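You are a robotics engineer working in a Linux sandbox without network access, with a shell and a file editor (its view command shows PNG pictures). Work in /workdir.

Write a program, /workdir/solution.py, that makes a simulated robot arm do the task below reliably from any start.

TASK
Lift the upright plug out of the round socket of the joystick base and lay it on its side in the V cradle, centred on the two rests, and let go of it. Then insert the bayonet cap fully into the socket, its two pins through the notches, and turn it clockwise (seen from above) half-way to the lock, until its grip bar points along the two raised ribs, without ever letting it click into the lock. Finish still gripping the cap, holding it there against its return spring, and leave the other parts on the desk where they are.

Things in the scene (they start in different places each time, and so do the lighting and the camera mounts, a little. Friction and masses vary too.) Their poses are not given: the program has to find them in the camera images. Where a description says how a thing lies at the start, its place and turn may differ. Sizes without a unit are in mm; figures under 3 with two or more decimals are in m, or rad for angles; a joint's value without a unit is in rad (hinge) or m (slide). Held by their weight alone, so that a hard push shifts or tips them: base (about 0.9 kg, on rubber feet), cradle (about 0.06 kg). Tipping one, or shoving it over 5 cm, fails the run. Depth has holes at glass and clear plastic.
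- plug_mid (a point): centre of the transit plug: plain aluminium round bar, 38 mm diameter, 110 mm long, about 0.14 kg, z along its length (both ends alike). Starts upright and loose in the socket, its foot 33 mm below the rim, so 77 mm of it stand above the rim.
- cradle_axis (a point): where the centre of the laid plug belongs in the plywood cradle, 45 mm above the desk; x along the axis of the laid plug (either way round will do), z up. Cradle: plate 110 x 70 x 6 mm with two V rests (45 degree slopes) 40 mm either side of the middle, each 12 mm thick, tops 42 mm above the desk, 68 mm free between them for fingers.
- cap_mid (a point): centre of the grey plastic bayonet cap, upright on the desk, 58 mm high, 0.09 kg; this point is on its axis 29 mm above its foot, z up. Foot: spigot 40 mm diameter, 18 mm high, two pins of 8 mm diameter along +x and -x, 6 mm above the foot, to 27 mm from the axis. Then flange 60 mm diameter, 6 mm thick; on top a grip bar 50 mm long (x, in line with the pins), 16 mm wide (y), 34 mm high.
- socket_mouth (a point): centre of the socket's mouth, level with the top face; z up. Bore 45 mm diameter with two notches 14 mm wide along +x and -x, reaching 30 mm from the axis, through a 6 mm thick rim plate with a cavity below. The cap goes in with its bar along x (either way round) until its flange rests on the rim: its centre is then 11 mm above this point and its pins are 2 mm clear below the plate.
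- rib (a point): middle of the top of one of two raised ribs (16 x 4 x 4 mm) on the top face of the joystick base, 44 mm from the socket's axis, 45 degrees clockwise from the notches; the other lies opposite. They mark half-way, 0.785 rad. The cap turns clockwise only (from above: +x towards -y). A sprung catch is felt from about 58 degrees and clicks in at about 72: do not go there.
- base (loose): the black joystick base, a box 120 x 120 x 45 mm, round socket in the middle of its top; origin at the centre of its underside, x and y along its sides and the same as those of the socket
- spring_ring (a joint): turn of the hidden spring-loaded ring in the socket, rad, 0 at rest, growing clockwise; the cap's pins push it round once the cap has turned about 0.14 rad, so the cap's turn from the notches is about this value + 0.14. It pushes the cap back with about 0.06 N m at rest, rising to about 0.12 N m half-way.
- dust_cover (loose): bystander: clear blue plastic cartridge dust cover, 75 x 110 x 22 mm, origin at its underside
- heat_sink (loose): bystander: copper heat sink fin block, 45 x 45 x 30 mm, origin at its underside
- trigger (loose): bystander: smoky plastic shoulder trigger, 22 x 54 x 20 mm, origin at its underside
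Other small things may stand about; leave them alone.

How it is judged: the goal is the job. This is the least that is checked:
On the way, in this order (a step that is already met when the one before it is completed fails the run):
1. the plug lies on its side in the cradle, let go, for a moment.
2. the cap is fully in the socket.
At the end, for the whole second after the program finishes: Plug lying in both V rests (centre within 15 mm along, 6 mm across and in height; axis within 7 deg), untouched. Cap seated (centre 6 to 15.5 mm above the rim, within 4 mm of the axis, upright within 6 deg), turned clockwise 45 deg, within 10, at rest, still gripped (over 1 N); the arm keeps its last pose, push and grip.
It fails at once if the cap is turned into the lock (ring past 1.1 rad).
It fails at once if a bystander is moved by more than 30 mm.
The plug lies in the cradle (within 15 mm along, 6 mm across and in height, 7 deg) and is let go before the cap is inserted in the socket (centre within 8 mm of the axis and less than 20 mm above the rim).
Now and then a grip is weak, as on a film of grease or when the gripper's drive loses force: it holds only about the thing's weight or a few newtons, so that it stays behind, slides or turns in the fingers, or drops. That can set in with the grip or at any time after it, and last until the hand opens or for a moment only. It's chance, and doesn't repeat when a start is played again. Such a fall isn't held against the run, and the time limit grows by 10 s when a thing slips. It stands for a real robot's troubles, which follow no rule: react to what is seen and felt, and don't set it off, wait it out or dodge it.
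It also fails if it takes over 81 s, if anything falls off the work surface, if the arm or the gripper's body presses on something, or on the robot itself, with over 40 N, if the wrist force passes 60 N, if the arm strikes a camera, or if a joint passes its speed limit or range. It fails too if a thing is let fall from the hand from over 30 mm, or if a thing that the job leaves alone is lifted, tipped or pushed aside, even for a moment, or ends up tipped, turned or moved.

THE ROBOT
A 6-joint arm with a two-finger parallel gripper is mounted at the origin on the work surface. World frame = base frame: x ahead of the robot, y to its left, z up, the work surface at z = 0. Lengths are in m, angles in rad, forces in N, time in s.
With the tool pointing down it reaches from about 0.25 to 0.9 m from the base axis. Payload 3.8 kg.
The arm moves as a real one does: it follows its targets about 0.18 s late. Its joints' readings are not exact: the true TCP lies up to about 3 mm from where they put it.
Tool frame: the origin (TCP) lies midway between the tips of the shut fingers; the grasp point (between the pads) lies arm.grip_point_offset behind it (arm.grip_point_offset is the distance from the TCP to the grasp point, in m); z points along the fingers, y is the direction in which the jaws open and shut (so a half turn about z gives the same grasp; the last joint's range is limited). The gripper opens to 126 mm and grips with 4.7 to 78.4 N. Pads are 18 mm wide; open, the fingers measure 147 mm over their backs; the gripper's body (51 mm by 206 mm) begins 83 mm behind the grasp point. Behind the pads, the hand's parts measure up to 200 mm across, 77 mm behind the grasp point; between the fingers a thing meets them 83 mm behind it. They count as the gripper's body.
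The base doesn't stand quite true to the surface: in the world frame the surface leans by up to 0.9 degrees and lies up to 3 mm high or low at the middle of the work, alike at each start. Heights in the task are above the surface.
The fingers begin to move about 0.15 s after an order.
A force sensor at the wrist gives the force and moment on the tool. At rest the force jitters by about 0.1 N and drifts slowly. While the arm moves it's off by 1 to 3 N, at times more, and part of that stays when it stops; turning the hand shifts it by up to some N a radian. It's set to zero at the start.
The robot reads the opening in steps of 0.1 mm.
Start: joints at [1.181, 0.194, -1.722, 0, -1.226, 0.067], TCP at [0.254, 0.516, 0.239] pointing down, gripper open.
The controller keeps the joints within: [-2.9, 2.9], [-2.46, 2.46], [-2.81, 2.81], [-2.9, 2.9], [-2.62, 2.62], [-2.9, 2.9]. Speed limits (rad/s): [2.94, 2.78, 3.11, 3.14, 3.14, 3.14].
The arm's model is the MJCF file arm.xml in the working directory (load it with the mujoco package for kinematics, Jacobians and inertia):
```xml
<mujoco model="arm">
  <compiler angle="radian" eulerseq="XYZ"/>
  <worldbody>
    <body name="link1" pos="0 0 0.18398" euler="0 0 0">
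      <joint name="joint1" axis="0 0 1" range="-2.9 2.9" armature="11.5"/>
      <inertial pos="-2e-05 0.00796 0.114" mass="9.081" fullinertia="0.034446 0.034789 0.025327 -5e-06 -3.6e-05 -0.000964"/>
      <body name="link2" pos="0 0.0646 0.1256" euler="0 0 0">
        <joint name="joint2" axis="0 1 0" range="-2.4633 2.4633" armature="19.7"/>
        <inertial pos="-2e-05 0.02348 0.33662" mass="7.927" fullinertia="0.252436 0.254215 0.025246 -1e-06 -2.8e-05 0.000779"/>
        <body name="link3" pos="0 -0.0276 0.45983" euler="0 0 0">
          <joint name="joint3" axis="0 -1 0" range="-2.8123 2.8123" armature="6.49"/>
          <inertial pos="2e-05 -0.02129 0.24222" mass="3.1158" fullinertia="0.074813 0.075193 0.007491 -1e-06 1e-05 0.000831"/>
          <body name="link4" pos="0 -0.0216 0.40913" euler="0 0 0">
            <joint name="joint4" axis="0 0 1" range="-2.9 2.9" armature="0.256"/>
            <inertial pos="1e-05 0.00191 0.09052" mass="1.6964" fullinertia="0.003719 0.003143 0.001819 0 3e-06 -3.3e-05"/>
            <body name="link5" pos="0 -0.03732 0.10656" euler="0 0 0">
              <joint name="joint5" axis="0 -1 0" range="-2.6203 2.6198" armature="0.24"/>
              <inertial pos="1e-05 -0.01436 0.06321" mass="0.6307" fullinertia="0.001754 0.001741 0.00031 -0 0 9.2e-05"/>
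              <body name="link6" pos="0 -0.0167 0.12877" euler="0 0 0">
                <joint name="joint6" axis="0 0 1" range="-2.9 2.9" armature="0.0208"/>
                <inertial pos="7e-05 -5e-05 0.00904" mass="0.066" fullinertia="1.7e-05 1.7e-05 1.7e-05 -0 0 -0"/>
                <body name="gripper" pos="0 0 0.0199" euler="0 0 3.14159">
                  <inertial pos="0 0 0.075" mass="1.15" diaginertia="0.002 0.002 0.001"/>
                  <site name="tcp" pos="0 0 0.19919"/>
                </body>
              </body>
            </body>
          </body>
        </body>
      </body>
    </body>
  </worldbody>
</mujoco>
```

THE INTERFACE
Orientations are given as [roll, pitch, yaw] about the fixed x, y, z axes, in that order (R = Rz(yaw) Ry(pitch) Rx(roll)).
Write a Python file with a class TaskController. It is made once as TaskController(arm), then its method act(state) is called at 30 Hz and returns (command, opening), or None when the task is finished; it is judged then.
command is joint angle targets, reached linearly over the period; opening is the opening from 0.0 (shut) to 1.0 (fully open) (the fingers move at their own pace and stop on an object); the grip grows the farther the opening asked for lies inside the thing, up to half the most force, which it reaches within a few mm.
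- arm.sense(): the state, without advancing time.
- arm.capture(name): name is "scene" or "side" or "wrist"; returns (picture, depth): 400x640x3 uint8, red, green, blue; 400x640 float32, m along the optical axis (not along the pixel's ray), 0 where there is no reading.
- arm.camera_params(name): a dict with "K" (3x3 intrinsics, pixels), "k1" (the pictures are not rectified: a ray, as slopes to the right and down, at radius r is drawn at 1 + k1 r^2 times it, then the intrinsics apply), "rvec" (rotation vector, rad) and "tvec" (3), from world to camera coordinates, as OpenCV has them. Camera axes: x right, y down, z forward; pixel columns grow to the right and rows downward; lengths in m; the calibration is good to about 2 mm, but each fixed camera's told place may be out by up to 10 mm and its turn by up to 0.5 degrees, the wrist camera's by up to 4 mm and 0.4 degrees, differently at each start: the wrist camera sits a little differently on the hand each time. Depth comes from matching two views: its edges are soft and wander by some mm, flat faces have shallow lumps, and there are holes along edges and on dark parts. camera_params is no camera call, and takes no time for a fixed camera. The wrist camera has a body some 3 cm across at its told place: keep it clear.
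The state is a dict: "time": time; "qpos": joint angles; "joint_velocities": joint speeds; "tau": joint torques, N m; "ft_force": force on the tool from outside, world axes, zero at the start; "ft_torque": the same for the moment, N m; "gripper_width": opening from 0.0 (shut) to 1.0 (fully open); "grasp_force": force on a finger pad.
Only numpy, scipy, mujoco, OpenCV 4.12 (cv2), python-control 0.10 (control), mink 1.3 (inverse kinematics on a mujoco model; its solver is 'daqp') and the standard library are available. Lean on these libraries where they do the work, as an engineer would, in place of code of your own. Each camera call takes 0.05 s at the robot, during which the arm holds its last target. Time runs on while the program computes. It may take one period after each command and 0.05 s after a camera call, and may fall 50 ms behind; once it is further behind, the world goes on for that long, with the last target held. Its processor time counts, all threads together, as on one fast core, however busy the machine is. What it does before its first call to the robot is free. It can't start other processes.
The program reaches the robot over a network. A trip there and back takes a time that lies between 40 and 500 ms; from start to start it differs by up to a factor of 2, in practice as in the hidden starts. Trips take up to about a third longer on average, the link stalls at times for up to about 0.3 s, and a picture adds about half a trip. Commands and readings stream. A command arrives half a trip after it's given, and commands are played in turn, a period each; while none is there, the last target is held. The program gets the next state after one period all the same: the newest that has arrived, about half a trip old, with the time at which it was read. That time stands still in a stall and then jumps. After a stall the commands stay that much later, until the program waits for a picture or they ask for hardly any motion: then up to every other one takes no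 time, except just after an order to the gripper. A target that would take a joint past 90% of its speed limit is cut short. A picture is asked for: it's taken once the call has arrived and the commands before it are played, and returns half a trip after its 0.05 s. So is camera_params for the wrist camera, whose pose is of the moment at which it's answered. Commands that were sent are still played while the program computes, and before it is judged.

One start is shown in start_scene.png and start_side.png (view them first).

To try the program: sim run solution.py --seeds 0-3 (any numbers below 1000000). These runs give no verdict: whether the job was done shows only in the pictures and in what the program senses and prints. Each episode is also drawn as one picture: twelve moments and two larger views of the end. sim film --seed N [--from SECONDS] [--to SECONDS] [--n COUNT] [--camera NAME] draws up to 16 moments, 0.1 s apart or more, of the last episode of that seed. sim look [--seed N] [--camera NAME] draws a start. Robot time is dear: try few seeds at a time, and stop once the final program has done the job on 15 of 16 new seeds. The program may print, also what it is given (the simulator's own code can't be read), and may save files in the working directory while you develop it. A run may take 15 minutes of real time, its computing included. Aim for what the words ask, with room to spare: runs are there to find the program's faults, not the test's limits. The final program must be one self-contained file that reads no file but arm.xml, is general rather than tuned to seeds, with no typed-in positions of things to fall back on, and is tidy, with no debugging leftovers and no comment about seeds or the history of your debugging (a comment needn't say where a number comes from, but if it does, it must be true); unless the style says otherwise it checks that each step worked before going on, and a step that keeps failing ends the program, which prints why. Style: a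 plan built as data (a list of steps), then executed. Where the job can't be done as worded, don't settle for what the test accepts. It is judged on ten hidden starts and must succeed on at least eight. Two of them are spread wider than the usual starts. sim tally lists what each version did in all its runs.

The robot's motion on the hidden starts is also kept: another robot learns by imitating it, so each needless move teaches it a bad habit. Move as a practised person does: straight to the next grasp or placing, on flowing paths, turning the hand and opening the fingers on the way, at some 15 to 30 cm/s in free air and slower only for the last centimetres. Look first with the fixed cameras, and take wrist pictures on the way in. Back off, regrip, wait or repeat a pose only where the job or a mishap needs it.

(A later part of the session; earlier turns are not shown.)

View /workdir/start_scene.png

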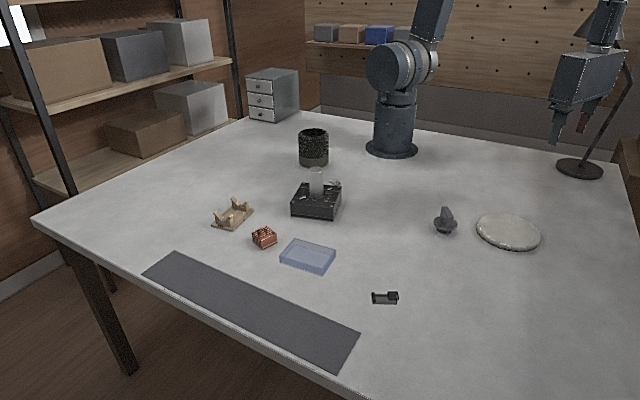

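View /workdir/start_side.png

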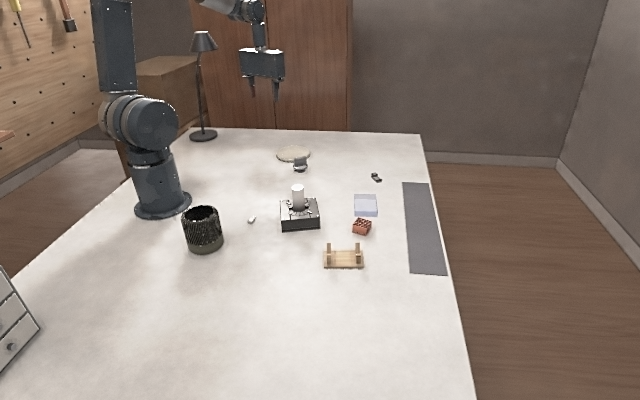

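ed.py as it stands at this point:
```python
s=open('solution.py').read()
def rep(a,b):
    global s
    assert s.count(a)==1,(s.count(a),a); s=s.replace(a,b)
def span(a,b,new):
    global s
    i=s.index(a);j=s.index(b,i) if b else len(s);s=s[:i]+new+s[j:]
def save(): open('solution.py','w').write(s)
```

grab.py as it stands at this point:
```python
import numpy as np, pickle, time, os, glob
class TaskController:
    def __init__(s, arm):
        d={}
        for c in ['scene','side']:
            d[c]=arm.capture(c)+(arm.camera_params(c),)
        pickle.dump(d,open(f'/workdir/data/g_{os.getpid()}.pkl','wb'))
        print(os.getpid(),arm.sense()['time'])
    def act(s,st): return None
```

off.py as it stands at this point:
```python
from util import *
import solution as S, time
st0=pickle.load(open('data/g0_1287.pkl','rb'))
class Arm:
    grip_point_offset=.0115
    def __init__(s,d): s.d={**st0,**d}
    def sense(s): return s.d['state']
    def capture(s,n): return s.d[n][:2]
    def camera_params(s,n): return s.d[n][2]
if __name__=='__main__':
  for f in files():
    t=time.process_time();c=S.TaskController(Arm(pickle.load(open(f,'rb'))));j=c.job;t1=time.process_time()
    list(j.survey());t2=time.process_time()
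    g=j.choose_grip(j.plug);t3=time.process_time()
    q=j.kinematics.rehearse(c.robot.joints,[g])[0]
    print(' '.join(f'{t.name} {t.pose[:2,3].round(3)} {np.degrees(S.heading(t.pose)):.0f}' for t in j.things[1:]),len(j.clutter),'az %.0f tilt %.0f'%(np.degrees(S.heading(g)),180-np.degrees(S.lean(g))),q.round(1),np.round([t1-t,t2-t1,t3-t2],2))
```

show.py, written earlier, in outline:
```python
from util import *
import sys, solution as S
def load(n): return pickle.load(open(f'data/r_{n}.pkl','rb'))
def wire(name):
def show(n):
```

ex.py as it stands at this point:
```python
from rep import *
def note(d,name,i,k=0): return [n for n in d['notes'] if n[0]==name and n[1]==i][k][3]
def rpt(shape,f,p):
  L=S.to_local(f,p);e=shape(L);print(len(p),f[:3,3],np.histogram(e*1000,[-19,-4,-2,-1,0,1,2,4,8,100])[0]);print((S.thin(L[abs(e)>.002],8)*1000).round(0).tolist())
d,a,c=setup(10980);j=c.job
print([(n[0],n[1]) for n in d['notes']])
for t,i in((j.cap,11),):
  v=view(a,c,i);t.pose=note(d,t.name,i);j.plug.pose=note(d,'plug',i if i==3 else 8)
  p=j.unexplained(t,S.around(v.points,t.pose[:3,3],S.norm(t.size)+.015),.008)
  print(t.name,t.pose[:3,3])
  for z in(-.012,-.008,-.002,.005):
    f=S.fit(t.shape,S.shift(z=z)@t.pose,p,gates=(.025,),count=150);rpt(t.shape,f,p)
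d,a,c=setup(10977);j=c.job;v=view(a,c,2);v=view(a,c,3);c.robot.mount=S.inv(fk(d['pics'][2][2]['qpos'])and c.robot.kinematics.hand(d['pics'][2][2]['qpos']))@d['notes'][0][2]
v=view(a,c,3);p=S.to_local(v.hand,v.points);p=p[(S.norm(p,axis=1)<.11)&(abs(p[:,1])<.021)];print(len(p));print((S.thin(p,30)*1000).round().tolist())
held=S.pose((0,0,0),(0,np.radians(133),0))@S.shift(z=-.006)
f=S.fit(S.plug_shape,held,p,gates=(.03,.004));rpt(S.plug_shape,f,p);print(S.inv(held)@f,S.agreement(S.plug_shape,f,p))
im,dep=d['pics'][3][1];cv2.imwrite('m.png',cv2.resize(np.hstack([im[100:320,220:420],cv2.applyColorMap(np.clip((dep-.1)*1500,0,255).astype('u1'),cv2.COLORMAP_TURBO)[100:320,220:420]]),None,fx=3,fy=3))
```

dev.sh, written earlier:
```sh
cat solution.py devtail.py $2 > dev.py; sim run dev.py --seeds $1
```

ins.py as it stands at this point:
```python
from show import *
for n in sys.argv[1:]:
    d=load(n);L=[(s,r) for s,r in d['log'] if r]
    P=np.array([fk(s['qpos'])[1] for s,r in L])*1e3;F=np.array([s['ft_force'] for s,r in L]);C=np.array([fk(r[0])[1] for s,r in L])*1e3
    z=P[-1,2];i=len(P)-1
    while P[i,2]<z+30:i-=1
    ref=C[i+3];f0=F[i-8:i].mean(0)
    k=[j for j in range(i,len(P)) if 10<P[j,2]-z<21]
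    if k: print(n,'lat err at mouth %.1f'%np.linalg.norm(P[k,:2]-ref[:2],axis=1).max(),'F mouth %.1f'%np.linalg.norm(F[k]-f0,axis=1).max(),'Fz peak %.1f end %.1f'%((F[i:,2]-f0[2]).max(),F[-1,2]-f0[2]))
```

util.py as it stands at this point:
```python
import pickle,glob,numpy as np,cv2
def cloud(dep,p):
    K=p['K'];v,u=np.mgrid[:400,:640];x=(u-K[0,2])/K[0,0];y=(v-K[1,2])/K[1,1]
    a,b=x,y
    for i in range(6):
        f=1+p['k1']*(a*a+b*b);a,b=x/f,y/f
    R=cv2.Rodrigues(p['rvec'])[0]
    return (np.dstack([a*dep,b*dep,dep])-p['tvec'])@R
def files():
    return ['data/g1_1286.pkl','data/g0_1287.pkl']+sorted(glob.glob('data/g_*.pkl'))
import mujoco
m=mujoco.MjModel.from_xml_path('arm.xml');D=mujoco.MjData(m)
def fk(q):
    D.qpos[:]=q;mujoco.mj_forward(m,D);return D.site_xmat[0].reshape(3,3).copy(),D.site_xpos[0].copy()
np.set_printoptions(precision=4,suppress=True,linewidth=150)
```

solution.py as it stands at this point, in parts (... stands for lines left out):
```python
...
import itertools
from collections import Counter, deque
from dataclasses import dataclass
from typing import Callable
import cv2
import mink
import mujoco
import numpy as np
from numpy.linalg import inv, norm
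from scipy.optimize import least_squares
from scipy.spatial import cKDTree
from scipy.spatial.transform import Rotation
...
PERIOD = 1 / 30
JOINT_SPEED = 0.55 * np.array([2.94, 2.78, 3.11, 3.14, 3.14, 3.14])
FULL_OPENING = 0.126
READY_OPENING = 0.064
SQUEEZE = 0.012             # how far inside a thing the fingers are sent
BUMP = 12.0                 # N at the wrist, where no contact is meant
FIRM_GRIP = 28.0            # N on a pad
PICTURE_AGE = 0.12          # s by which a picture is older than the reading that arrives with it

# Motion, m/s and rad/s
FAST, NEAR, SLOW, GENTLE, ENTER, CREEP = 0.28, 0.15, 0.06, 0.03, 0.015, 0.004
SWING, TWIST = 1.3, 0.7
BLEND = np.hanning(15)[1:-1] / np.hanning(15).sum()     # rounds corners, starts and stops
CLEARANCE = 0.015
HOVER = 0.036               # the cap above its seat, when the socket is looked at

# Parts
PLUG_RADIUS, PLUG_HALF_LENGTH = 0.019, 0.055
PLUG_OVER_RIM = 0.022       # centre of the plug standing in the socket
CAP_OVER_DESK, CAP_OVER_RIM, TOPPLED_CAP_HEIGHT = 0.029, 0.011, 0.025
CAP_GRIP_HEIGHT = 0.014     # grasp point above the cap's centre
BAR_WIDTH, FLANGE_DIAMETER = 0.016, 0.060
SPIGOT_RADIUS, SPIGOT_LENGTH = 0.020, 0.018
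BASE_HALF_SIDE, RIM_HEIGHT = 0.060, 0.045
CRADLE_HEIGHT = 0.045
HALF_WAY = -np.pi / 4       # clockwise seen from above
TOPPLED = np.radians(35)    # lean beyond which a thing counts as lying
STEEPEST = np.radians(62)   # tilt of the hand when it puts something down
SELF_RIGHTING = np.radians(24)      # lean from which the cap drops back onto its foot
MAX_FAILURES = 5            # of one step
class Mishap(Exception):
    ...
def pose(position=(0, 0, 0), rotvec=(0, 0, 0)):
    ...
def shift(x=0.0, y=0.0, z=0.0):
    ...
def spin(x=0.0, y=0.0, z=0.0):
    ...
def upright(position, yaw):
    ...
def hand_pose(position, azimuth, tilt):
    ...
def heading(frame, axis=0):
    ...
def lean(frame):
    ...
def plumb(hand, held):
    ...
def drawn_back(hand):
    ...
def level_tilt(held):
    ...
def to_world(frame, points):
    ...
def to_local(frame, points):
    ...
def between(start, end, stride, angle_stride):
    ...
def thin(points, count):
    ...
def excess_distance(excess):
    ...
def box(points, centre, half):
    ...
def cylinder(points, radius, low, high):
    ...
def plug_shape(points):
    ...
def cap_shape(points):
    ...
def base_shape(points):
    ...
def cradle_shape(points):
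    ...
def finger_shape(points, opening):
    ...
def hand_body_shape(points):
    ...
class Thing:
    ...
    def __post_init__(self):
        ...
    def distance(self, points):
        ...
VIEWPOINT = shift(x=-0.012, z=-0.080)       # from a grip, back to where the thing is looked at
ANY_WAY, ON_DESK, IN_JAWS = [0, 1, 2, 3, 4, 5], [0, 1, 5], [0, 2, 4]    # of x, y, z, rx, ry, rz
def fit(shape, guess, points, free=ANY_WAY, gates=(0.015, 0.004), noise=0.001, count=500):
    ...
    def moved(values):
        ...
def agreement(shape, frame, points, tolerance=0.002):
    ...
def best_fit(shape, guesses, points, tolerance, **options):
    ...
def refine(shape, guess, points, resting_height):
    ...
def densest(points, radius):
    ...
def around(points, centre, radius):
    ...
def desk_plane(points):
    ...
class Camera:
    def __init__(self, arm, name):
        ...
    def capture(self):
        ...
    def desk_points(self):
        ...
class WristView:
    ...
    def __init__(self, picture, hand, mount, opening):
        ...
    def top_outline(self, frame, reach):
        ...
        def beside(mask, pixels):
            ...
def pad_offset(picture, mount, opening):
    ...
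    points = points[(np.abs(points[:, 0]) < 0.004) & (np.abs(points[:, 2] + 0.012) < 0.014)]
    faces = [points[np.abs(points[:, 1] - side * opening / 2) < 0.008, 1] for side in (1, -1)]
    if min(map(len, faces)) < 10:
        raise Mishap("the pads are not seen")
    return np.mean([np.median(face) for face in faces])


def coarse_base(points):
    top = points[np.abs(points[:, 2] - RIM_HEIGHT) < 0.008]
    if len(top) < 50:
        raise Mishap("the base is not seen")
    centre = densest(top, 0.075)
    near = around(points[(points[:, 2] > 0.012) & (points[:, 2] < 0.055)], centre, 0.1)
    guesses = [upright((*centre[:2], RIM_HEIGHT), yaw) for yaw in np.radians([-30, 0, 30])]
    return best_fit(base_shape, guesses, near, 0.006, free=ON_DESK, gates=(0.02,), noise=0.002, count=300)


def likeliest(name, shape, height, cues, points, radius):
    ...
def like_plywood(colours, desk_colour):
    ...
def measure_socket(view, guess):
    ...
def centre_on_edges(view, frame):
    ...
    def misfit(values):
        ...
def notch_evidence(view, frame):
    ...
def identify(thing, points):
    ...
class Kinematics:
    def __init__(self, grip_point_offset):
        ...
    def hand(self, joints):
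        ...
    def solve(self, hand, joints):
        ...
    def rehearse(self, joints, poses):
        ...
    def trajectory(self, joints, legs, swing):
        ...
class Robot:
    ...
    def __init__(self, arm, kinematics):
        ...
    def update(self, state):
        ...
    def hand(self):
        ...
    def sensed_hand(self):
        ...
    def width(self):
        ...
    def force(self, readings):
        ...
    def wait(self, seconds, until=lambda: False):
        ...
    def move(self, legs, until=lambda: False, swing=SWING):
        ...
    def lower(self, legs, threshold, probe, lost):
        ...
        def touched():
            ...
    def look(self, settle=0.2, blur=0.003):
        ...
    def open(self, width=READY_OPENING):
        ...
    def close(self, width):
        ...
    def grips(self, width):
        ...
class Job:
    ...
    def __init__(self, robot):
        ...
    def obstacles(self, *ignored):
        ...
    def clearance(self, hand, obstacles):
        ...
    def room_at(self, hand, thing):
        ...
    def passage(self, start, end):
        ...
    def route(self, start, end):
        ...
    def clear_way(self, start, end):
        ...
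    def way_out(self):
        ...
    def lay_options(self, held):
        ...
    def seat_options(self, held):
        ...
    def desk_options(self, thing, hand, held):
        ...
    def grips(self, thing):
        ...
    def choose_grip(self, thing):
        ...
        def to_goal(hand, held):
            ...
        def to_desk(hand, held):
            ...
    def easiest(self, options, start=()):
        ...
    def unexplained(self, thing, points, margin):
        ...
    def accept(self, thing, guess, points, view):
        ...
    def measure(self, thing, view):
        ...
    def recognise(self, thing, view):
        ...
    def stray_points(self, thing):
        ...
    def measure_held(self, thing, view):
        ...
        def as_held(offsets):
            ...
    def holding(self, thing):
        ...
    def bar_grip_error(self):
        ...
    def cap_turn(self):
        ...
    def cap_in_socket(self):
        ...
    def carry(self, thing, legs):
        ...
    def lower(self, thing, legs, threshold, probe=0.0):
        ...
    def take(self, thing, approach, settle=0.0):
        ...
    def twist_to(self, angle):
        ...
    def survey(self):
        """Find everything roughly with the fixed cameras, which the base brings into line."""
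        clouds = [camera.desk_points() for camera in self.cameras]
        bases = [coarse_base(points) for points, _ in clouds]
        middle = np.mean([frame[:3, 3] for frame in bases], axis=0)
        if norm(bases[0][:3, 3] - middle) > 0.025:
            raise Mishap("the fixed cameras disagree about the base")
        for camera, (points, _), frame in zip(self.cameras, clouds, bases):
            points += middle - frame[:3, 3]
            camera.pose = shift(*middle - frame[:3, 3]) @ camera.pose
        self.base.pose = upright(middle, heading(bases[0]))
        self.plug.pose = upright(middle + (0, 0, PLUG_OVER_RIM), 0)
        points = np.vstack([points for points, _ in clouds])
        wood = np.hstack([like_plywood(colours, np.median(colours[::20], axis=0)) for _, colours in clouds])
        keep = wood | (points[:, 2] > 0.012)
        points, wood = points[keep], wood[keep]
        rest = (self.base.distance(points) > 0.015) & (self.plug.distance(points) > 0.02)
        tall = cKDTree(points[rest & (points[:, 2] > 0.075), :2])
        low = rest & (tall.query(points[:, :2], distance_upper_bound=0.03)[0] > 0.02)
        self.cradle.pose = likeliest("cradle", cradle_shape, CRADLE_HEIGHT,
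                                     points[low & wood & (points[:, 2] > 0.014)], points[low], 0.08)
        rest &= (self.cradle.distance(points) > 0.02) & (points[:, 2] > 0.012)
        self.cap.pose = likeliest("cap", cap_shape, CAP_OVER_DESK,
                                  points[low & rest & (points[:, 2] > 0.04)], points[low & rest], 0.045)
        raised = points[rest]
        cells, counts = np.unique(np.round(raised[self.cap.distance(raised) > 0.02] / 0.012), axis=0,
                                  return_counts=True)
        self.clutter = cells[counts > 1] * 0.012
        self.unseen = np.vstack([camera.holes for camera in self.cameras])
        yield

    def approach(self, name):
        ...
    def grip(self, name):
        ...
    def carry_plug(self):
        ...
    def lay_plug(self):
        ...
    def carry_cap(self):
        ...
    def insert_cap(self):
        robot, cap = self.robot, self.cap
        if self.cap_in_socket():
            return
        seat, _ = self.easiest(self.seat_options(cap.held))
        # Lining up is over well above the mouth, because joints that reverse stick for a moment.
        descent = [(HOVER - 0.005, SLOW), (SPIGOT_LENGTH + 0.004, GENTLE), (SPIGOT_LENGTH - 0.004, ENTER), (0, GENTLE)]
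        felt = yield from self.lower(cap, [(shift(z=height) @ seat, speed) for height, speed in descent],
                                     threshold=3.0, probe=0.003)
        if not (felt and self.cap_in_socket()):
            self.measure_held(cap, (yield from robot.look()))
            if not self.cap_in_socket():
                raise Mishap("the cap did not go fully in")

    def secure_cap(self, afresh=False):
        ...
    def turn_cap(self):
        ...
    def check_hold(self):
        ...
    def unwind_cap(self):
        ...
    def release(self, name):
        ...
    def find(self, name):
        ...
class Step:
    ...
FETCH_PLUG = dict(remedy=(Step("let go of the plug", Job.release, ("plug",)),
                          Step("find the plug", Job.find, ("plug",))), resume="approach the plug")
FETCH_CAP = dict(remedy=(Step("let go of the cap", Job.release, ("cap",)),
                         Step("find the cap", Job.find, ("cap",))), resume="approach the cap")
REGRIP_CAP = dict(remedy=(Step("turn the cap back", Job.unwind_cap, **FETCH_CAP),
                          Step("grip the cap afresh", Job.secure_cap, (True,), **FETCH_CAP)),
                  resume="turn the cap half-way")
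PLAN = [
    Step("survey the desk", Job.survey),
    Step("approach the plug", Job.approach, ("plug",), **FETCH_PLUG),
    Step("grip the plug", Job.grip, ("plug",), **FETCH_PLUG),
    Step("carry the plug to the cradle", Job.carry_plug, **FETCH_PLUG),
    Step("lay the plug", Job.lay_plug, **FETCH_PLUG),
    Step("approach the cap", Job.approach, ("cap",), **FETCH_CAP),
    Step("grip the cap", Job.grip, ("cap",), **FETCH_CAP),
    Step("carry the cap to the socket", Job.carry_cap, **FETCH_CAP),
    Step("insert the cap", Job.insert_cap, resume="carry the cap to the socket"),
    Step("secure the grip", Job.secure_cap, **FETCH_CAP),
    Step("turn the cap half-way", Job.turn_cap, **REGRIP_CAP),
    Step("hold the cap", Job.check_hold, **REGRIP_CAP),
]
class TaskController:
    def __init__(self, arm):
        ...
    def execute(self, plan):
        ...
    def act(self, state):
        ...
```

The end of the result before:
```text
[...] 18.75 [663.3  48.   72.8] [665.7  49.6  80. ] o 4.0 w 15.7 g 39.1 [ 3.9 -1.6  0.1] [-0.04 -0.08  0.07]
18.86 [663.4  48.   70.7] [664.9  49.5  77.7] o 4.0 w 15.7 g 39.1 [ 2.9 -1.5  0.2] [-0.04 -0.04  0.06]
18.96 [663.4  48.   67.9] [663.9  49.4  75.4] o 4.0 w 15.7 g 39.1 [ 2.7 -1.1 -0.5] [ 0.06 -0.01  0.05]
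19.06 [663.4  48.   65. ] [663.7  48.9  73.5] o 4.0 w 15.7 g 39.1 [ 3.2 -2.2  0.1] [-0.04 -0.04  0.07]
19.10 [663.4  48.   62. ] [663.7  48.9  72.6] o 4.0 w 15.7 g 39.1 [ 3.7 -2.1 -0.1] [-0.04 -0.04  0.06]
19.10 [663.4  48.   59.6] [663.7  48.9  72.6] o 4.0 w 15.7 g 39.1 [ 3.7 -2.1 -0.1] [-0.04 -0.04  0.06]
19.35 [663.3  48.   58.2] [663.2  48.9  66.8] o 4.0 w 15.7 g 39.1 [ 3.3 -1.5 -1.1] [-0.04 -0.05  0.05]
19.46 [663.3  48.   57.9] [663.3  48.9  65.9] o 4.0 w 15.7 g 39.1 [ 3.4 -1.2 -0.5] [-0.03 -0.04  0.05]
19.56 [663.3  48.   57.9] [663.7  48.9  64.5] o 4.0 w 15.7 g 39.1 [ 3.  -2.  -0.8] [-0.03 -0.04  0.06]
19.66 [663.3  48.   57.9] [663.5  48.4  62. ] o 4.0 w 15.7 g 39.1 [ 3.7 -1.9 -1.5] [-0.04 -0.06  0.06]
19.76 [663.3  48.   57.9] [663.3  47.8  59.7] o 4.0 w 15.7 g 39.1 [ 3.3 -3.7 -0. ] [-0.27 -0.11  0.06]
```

```bash
cd /workdir; python - <<'E'
from ed import *
span("        # Lining up is over","        felt = yield from self.lower(cap, [(shift(z=height)",'''        # A joint that reverses sticks for a moment and puts the hand out sideways. The quick first
        # drop sets every joint going downwards, and the slow stretch to the mouth lets them catch up.
        descent = [(HOVER - 0.005, SLOW), (SPIGOT_LENGTH + 0.005, 1.5 * SLOW), (SPIGOT_LENGTH, 2 * CREEP),
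                   (SPIGOT_LENGTH - 0.003, ENTER), (0, GENTLE)]
''')
rep("HOVER = 0.036 ","HOVER = 0.042 ")
save()
E
sed -i 's/10<P\[j,2\]-z<21/12<P[j,2]-z<19/; s/z+30/z+27/' ins.py
cat > sum.sh <<'E'
grep "^seed.*ran\|stopped\|peaks\|could\|weak\|giving\|end turn\|in cradle\|Error" out.txt | sed 's/.*in cradle/    in cradle/; s/peaks.*{//';python ins.py $(grep -o 'log [0-9]*' out.txt | cut -c5-)
E
sh dev.sh 101,102,106,107 > out.txt; sh sum.sh
```

```text
seed 101: ran (23.77 s, 0.49 s of it while the program computed)
  'wrist_N': 19.79, 'joint_speed': 0.45}
    in cradle [ 0.2  0.  -1.6]
    end turn -44.6 [ 0.1 -0.9 11.3] r[  0.1  -0.6 135.4] Fz 16.2 log 19562
seed 102: ran (24.13 s, 0.49 s of it while the program computed)
  'wrist_N': 18.93, 'joint_speed': 0.5}
    in cradle [ 0.3 -0.8 -1.3]
    end turn -44.3 [ 0.1  0.7 11.3] r[  0.1  -0.5 135.7] Fz 16.6 log 19566
seed 106: ran (23.87 s, 0.49 s of it while the program computed)
  'wrist_N': 11.03, 'joint_speed': 0.44}
    in cradle [ 0.2 -0.3 -1.1]
    end turn -44.4 [-0.2 -0.1 11.4] r[  0.1  -0.1 135.6] Fz 9.2 log 19563
seed 107: ran (24.73 s, 0.56 s of it while the program computed)
  'wrist_N': 5.9, 'joint_speed': 0.46}
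    in cradle [-0.5  0.5 -1.9]
    end turn -44.5 [ 0.  -0.2 11.3] r[  0.   -0.1 135.5] Fz 5.5 log 19564
19562 lat err at mouth 0.2 F mouth 1.0 Fz peak 17.1 end 16.8
19566 lat err at mouth 0.5 F mouth 0.8 Fz peak 17.9 end 17.5
19563 lat err at mouth 1.0 F mouth 0.8 Fz peak 10.5 end 9.9
19564 lat err at mouth 0.5 F mouth 0.8 Fz peak 5.7 end 5.3
```

```bash
cd /workdir; python - <<'E'
from ed import *
rep('''def coarse_base(points):
    top = points[np.abs(points[:, 2] - RIM_HEIGHT) < 0.008]
''','''def under_open_sky(points, others):
    """Which of the points have nothing tall above or next to them."""
    tall = cKDTree(others[others[:, 2] > 0.075, :2])
    return tall.query(points[:, :2], distance_upper_bound=0.03)[0] > 0.02


def coarse_base(points):
    top = points[np.abs(points[:, 2] - RIM_HEIGHT) < 0.008]
    top = top[under_open_sky(top, points)]
''')
rep('''        tall = cKDTree(points[rest & (points[:, 2] > 0.075), :2])
        low = rest & (tall.query(points[:, :2], distance_upper_bound=0.03)[0] > 0.02)
''','''        low = rest & under_open_sky(points, points[rest])
''')
s2=s if False else None
save()
E
sed -i 's/under_open_sky/clear_of_tall/' solution.py; mkdir -p data/old; mv data/g_*.pkl data/old/; sim run grab.py --seeds 200-239 >/dev/null; cat > ex.py <<'E'
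from off import *
from show import wire
o=[]
for f in sorted(glob.glob('data/g_*.pkl')):
    d=pickle.load(open(f,'rb'));c=S.TaskController(Arm(d));j=c.job;a=d['scene'][0][...,::-1].copy();p=d['scene'][2]
    try: list(j.survey());j.choose_grip(j.plug)
    except S.Mishap as e: print(f,e);o.append(a[140:320,160:520]);continue
    for t in j.things[1:]:
        for l in wire(t.name)[:2 if t.name=='cap' else 1]:
            P=S.to_local(j.cameras[0].pose,S.to_world(t.pose,l));s=P[:,:2]/P[:,2:];s*=1+p['k1']*(s*s).sum(1)[:,None]
            cv2.polylines(a,[((s*p['K'][0,0]+p['K'][:2,2])*16).astype('i4')],False,(0,255,0),1,cv2.LINE_AA,4)
    o.append(a[140:320,160:520])
cv2.imwrite('m.png',np.vstack([np.hstack(o[i:i+5]) for i in range(0,40,5)]))
E
python ex.py
```

View /workdir/m.png

```bash
cd /workdir; cat solution.py | sed -n '1,60p;395,640p'
```

```text
data/g_22963.pkl the fixed cameras disagree about the base
data/g_23967.pkl the fixed cameras disagree about the base
data/g_24293.pkl the fixed cameras disagree about the base
data/g_24310.pkl the fixed cameras disagree about the base
data/g_24603.pkl the fixed cameras disagree about the base
data/g_24632.pkl the fixed cameras disagree about the base
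data/g_24945.pkl the fixed cameras disagree about the base
data/g_25788.pkl the fixed cameras disagree about the base
```

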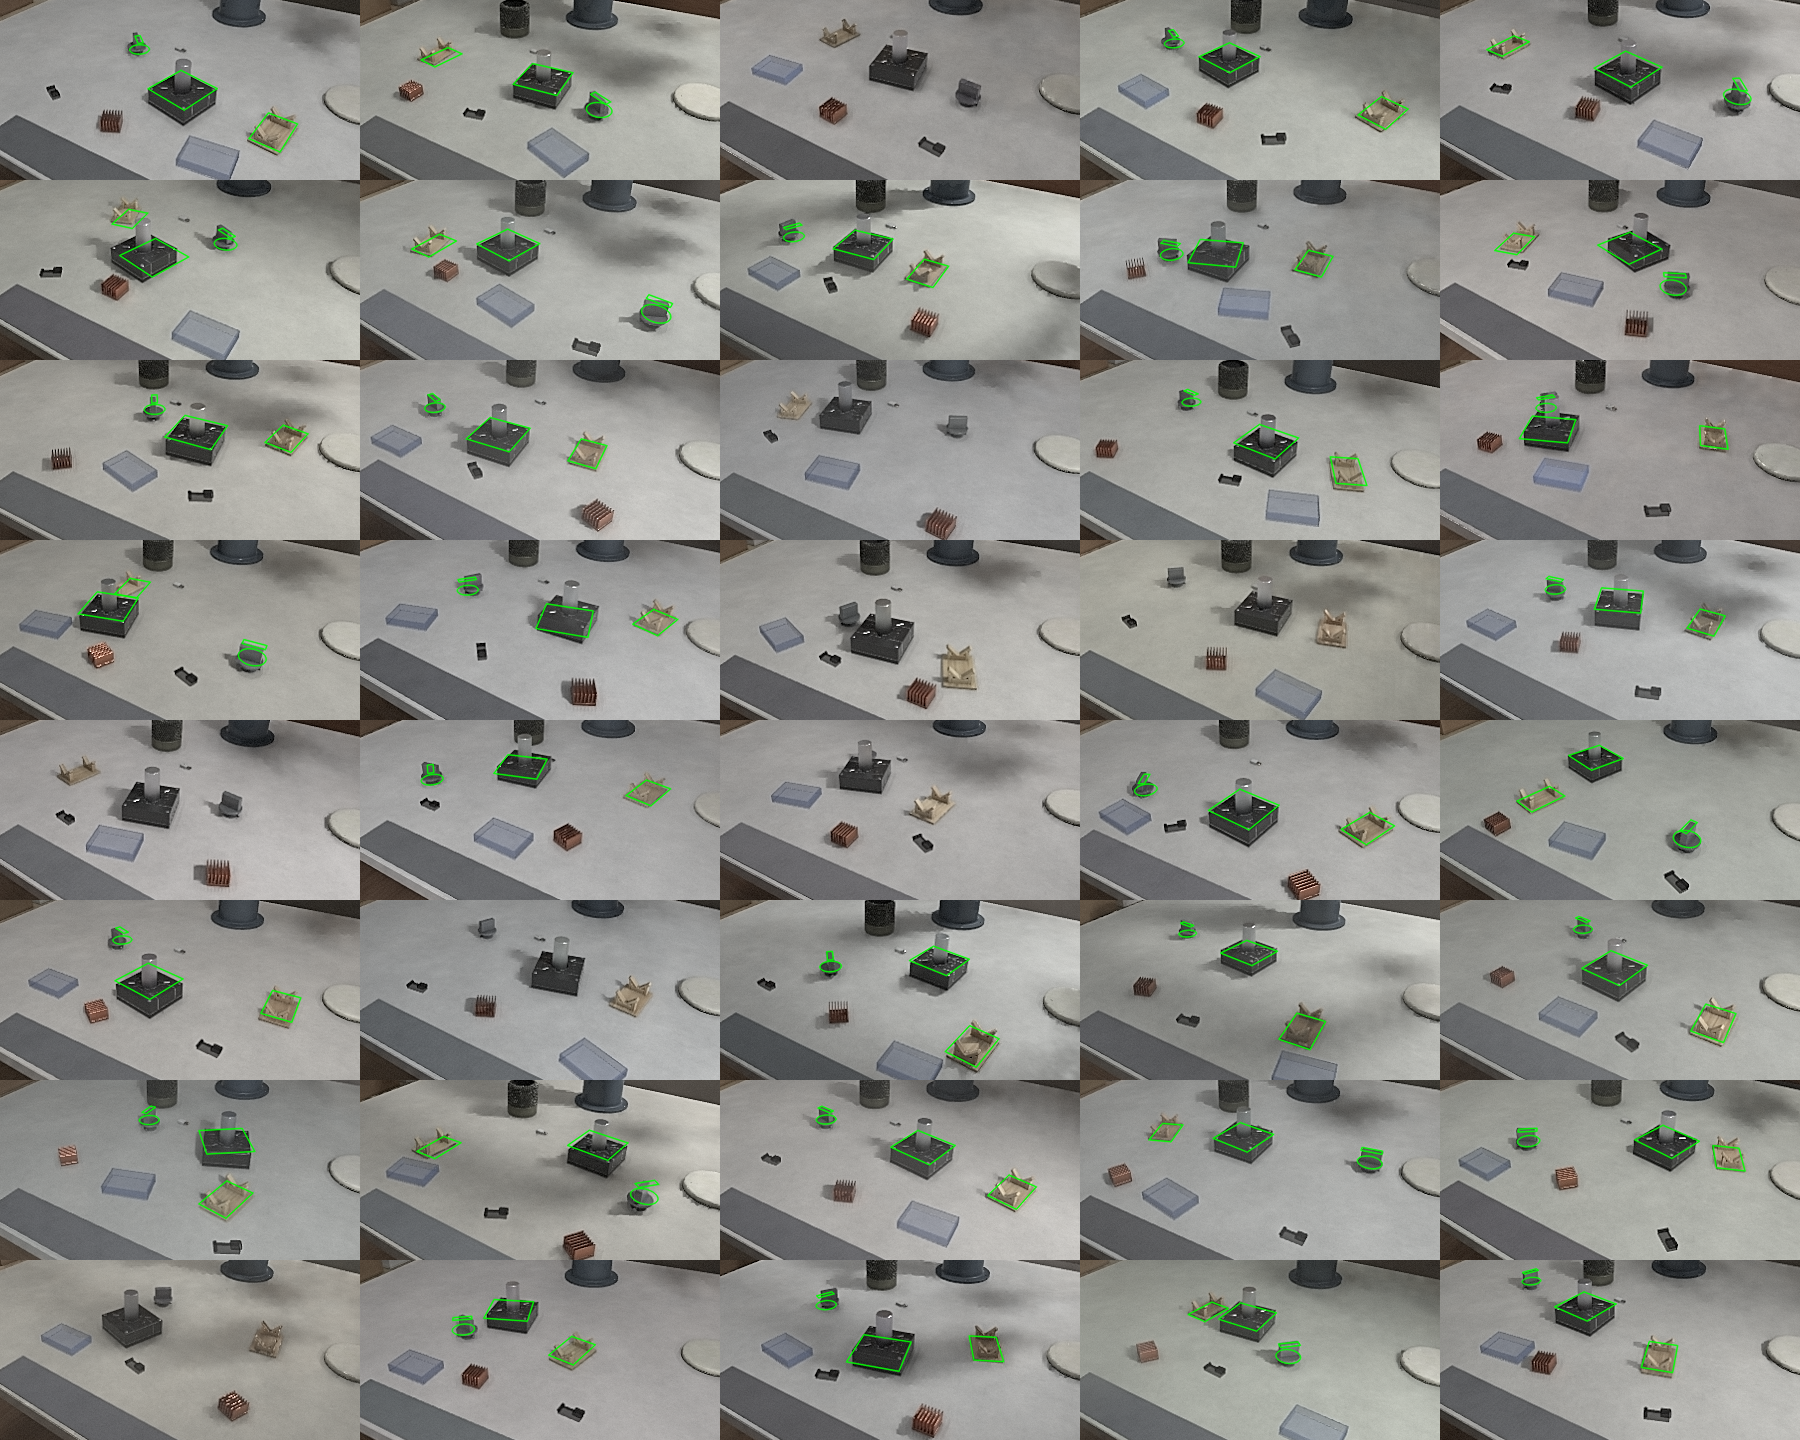

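```text
"""Move the transit plug from the socket to the cradle, then insert the cap and turn it half-way.

The job is the list PLAN at the end of the file. Each step is a generator that yields once per
control period and raises Mishap when its check fails; the step's remedy then runs and the plan
resumes at the step it names.

Poses are 4x4 matrices. The "hand" frame is the tool frame moved back to the grasp point.
"""
import itertools
from collections import Counter, deque
from dataclasses import dataclass
from typing import Callable

import cv2
import mink
import mujoco
import numpy as np
from numpy.linalg import inv, norm
from scipy.optimize import least_squares
from scipy.spatial import cKDTree
from scipy.spatial.transform import Rotation

# Robot
PERIOD = 1 / 30
JOINT_SPEED = 0.55 * np.array([2.94, 2.78, 3.11, 3.14, 3.14, 3.14])
FULL_OPENING = 0.126
READY_OPENING = 0.064
SQUEEZE = 0.012             # how far inside a thing the fingers are sent
BUMP = 12.0                 # N at the wrist, where no contact is meant
FIRM_GRIP = 28.0            # N on a pad
PICTURE_AGE = 0.12          # s by which a picture is older than the reading that arrives with it

# Motion, m/s and rad/s
FAST, NEAR, SLOW, GENTLE, ENTER, CREEP = 0.28, 0.15, 0.06, 0.03, 0.015, 0.004
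SWING, TWIST = 1.3, 0.7
BLEND = np.hanning(15)[1:-1] / np.hanning(15).sum()     # rounds corners, starts and stops
CLEARANCE = 0.015
HOVER = 0.042               # the cap above its seat, when the socket is looked at

# Parts
PLUG_RADIUS, PLUG_HALF_LENGTH = 0.019, 0.055
PLUG_OVER_RIM = 0.022       # centre of the plug standing in the socket
CAP_OVER_DESK, CAP_OVER_RIM, TOPPLED_CAP_HEIGHT = 0.029, 0.011, 0.025
CAP_GRIP_HEIGHT = 0.014     # grasp point above the cap's centre
BAR_WIDTH, FLANGE_DIAMETER = 0.016, 0.060
SPIGOT_RADIUS, SPIGOT_LENGTH = 0.020, 0.018
BASE_HALF_SIDE, RIM_HEIGHT = 0.060, 0.045
CRADLE_HEIGHT = 0.045
HALF_WAY = -np.pi / 4       # clockwise seen from above
TOPPLED = np.radians(35)    # lean beyond which a thing counts as lying
STEEPEST = np.radians(62)   # tilt of the hand when it puts something down
SELF_RIGHTING = np.radians(24)      # lean from which the cap drops back onto its foot

MAX_FAILURES = 5            # of one step


class Mishap(Exception):
    """A step's check failed."""


    frame = fit(base_shape, guess, around(view.points, guess[:3, 3], 0.11))
    return max((frame, frame @ spin(z=np.pi / 2)), key=lambda f: notch_evidence(view, f))


def centre_on_edges(view, frame):
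    """Sharpen the socket's pose by the outline of the base's top face."""
    edge = view.top_outline(frame, 0.075)
    edge = np.c_[edge, np.zeros(len(edge))][np.abs(edge).max(axis=1) > 0.05]
    if len(edge) < 100:
        raise Mishap("the base's edges are not seen")

    def misfit(values):
        x, y, yaw, blur = values
        square = np.abs(to_local(upright((x, y, 0), yaw), edge)[:, :2]).max(axis=1)
        return np.r_[square - BASE_HALF_SIDE + blur, blur - 0.001]

    x, y, yaw, _ = least_squares(misfit, np.zeros(4), loss="cauchy", f_scale=0.001,
                                 x_scale=[0.002, 0.002, 0.03, 0.002], max_nfev=20).x
    return frame @ upright((x, y, 0), yaw)


def notch_evidence(view, frame):
    """How much there is of ribs, and how little of top face, where ribs and notches belong."""
    points = to_local(frame, around(view.points, frame[:3, 3], 0.06))
    points = points[points[:, 2] < 0.007]
    along_ribs = np.abs(to_local(spin(z=HALF_WAY), points))
    ribs = points[(np.abs(along_ribs[:, 0] - 0.044) < 0.007) & (along_ribs[:, 1] < 0.003), 2]
    notches = points[(np.abs(np.abs(points[:, 0]) - 0.026) < 0.003) & (np.abs(points[:, 1]) < 0.005), 2]
    return np.sum(ribs) / (len(ribs) + 3) - 0.002 * np.mean(np.r_[notches > -0.002, 0.5])


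def identify(thing, points):
    """Pose of a thing that may rest any way, from points of it alone."""
    middle = points.mean(axis=0) - (0, 0, 0.01)
    if thing.name == "cradle":
        middle[2] = CRADLE_HEIGHT
    guesses = [upright(middle, yaw) @ rest for rest in thing.rests for yaw in np.arange(6) * np.pi / 3 + 0.2]
    return best_fit(thing.shape, guesses, thin(points, 300), 0.004, gates=(0.05, 0.01), count=120)


# ------------------------------------------------------------------------------------ motion

class Kinematics:
    def __init__(self, grip_point_offset):
        model = mujoco.MjModel.from_xml_path("arm.xml")
        self.configuration = mink.Configuration(model)
        self.task = mink.FrameTask("tcp", "site", position_cost=1.0, orientation_cost=0.3)
        self.limits = model.jnt_range.copy()
        self.to_tcp = shift(z=grip_point_offset)

    def hand(self, joints):
        self.configuration.data.qpos[:] = joints
        self.configuration.update()
        return self.configuration.get_transform_frame_to_world("tcp", "site").as_matrix() @ inv(self.to_tcp)

    def solve(self, hand, joints):
        """Joints for a hand pose close to the given ones, or None if the arm is ill at ease there."""
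        self.configuration.update(joints)
        self.task.set_target(mink.SE3.from_matrix(hand @ self.to_tcp))
        for _ in range(8):
            step = mink.solve_ik(self.configuration, [self.task], 1.0, "daqp", damping=1e-6, limits=[])
            joints = joints + step
            if np.any(joints < self.limits[:, 0] + 0.05) or np.any(joints > self.limits[:, 1] - 0.05):
                return None
            self.configuration.update(joints)
            if np.abs(step).max() < 0.002:
                wrist = self.configuration.data.body("link5").xpos
                at_ease = joints[2] < -0.2 and -2.3 < joints[4] < -0.2 and np.hypot(*wrist[:2]) > 0.24
                return joints if at_ease else None
        return None

    def rehearse(self, joints, poses):
        """Final joints and effort of going through the poses; the effort is infinite if it can't be."""
        effort, cramp, start = 0.0, 0.0, self.hand(joints)
        for end in poses:
            for hand in between(start, end, 0.12, 0.4)[0]:
                before, joints = joints, self.solve(hand, joints)
                if joints is None:
                    return before, np.inf
                effort += norm((joints - before) * (1.5, 1.5, 1.5, 1, 1, 0.7))
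                # Nearness to a stretched elbow, a straight wrist, or the last joint's limit.
                cramp = max(cramp, 0.7 + joints[2], 0.7 + joints[4], abs(joints[5]) - 2.65)
            start = end
        return joints, effort + 6 * cramp

    def trajectory(self, joints, legs, swing):
        """Joint targets, one per period, flowing along straight legs given as (end pose, speed)."""
        times, knots, start = [0.0], [joints], self.hand(joints)
        for end, speed in legs:
            poses, stride, angle = between(start, end, 0.02, 0.1)
            for hand in poses:
                joints = self.solve(hand, joints)
                if joints is None:
                    raise Mishap("the way is out of the arm's reach")
                joint_time = (np.abs(joints - knots[-1]) / JOINT_SPEED).max()
                times.append(times[-1] + max(stride / speed, angle / swing, joint_time, 1e-4))
                knots.append(joints)
            start = end
        ticks = np.arange(-len(BLEND) + 2, times[-1] / PERIOD + len(BLEND)) * PERIOD
        return np.transpose([np.convolve(np.interp(ticks, times, values), BLEND, "valid")
                             for values in np.transpose(knots)])


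class Robot:
    """The arm's targets and readings, and the basic moves as generators."""

    def __init__(self, arm, kinematics):
        self.arm, self.kinematics = arm, kinematics
        self.camera = Camera(arm, "wrist")
        self.state = arm.sense()
        self.joints = np.array(self.state["qpos"], float)
        self.opening = FULL_OPENING
        self.mount = inv(self.hand) @ self.camera.pose
        self.mount_checked = False
        self.forces = deque(maxlen=8)

    def update(self, state):
        self.state = state
        self.forces.append(state["ft_force"])

    @property
    def hand(self):
        """Where the hand has been sent."""
        return self.kinematics.hand(self.joints)

    @property
    def sensed_hand(self):
        return self.kinematics.hand(self.state["qpos"])

    @property
    def width(self):
        return self.state["gripper_width"] * FULL_OPENING

    def force(self, readings):
        return np.mean(list(self.forces)[-readings:], axis=0)

    def wait(self, seconds, until=lambda: False):
        for _ in range(round(seconds / PERIOD)):
            if until():
                return True
            yield
        return False

    def move(self, legs, until=lambda: False, swing=SWING):
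        """Follow the legs. Brakes and returns True as soon as until() holds."""
        step = np.zeros(6)
        for joints in self.kinematics.trajectory(self.joints, legs, swing):
            if until():
                while np.abs(step).max() > 0.002:
                    step *= 0.7
                    self.joints = self.joints + step
                    yield
                return True
            step, self.joints = joints - self.joints, joints
            yield
        return False

    def lower(self, legs, threshold, probe, lost):
        """Follow legs that lead down to a contact, and stay where it is felt. True if it was.

        The first two legs lie in free air, where the force sensor's offset is taken. If nothing
        is felt at the end of the last, the hand creeps on by at most the probe distance.
        The descent is broken off as soon as lost() holds.
        """
        unloaded = self.force(8)
        free_air = legs[1][0][2, 3] + 0.002 if legs else np.inf
        goal = (legs[-1][0] if legs else self.hand)[2, 3]

        def touched():
            nonlocal unloaded
            load = self.force(2) - unloaded
            if self.sensed_hand[2, 3] > free_air and norm(load) < 3 * threshold:
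                unloaded = 0.85 * unloaded + 0.15 * self.force(1)
                return lost()
            return lost() or load[2] > threshold or norm(load) > 3 * threshold

        felt = legs and (yield from self.move(legs, touched))
        if probe and not felt:
            felt = ((yield from self.wait(0.3, touched))
                    or (yield from self.move([(shift(z=-probe) @ self.hand, CREEP)], touched))
                    or (yield from self.wait(0.3, touched)))
        if felt:
            # The targets run ahead of the arm: take them back, well back if the stop came early.
            height = self.sensed_hand[2, 3]
            height += 0.003 if height > goal + 0.005 else 0.0003
            eased = self.kinematics.solve(shift(z=height - self.hand[2, 3]) @ self.hand, self.joints)
            self.joints = self.joints if eased is None else eased
        return felt

    def look(self, settle=0.2, blur=0.003):
        """Take a wrist picture as the hand comes to rest; again if it then moved more than blur."""
        yield from self.wait(settle)
        for _ in range(3):
            picture = self.camera.capture()
            self.state = self.arm.sense()
            hand = self.kinematics.hand(self.state["qpos"] - PICTURE_AGE * self.state["joint_velocities"])
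            if norm((hand - self.sensed_hand)[:3, 3]) < blur:
                break
        if not self.mount_checked:
            self.mount = shift(y=-pad_offset(picture, self.mount, self.width)) @ self.mount
            self.mount_checked = True
        return WristView(picture, hand, self.mount, self.width)

    def open(self, width=READY_OPENING):
        self.opening = width
        yield from self.wait(0.3)

    def close(self, width):
        """Grip a thing of the given width, afresh if the grip comes out weak."""
        for _ in range(3):
            self.opening = width - SQUEEZE
            yield from self.wait(0.3)
            yield from self.wait(1.0, lambda: self.grips(width) or self.width < width - 0.005)
            if self.grips(width):
                return
            if abs(self.width - width) > 0.005:
                raise Mishap(f"the fingers stopped at {self.width * 1000:.0f} mm")
            print("the grip is weak: gripping afresh")
            yield from self.open(width + 0.025)
            yield from self.wait(0.1)
        raise Mishap("the grip stays weak")

    def grips(self, width):
        return self.state["grasp_force"] > FIRM_GRIP and abs(self.width - width) < 0.0015


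# --------------------------------------------------------------------------------------- job

class Job:
    """What is known about the desk, and the actions that the plan is made of."""

    def __init__(self, robot):
        self.robot, self.kinematics = robot, robot.kinematics
        self.cameras = [Camera(robot.arm, name) for name in ("scene", "side")]
        self.plug = Thing("plug", plug_shape, (PLUG_RADIUS, PLUG_RADIUS, PLUG_HALF_LENGTH),
                          rests=(spin(), spin(y=np.pi / 2)))
        self.cap = Thing("cap", cap_shape, (0.030, 0.030, CAP_OVER_DESK),
                         rests=(spin(), spin(y=1.7), spin(x=2.1), spin(x=1.2)))
        self.base = Thing("base", base_shape, (BASE_HALF_SIDE, BASE_HALF_SIDE, RIM_HEIGHT))
        self.cradle = Thing("cradle", cradle_shape, (0.055, 0.035, CRADLE_HEIGHT), rests=(spin(),))
        self.things = (self.plug, self.cap, self.base, self.cradle)
        self.clutter = self.unseen = np.empty((0, 3))

    # Planning

    def obstacles(self, *ignored):
```

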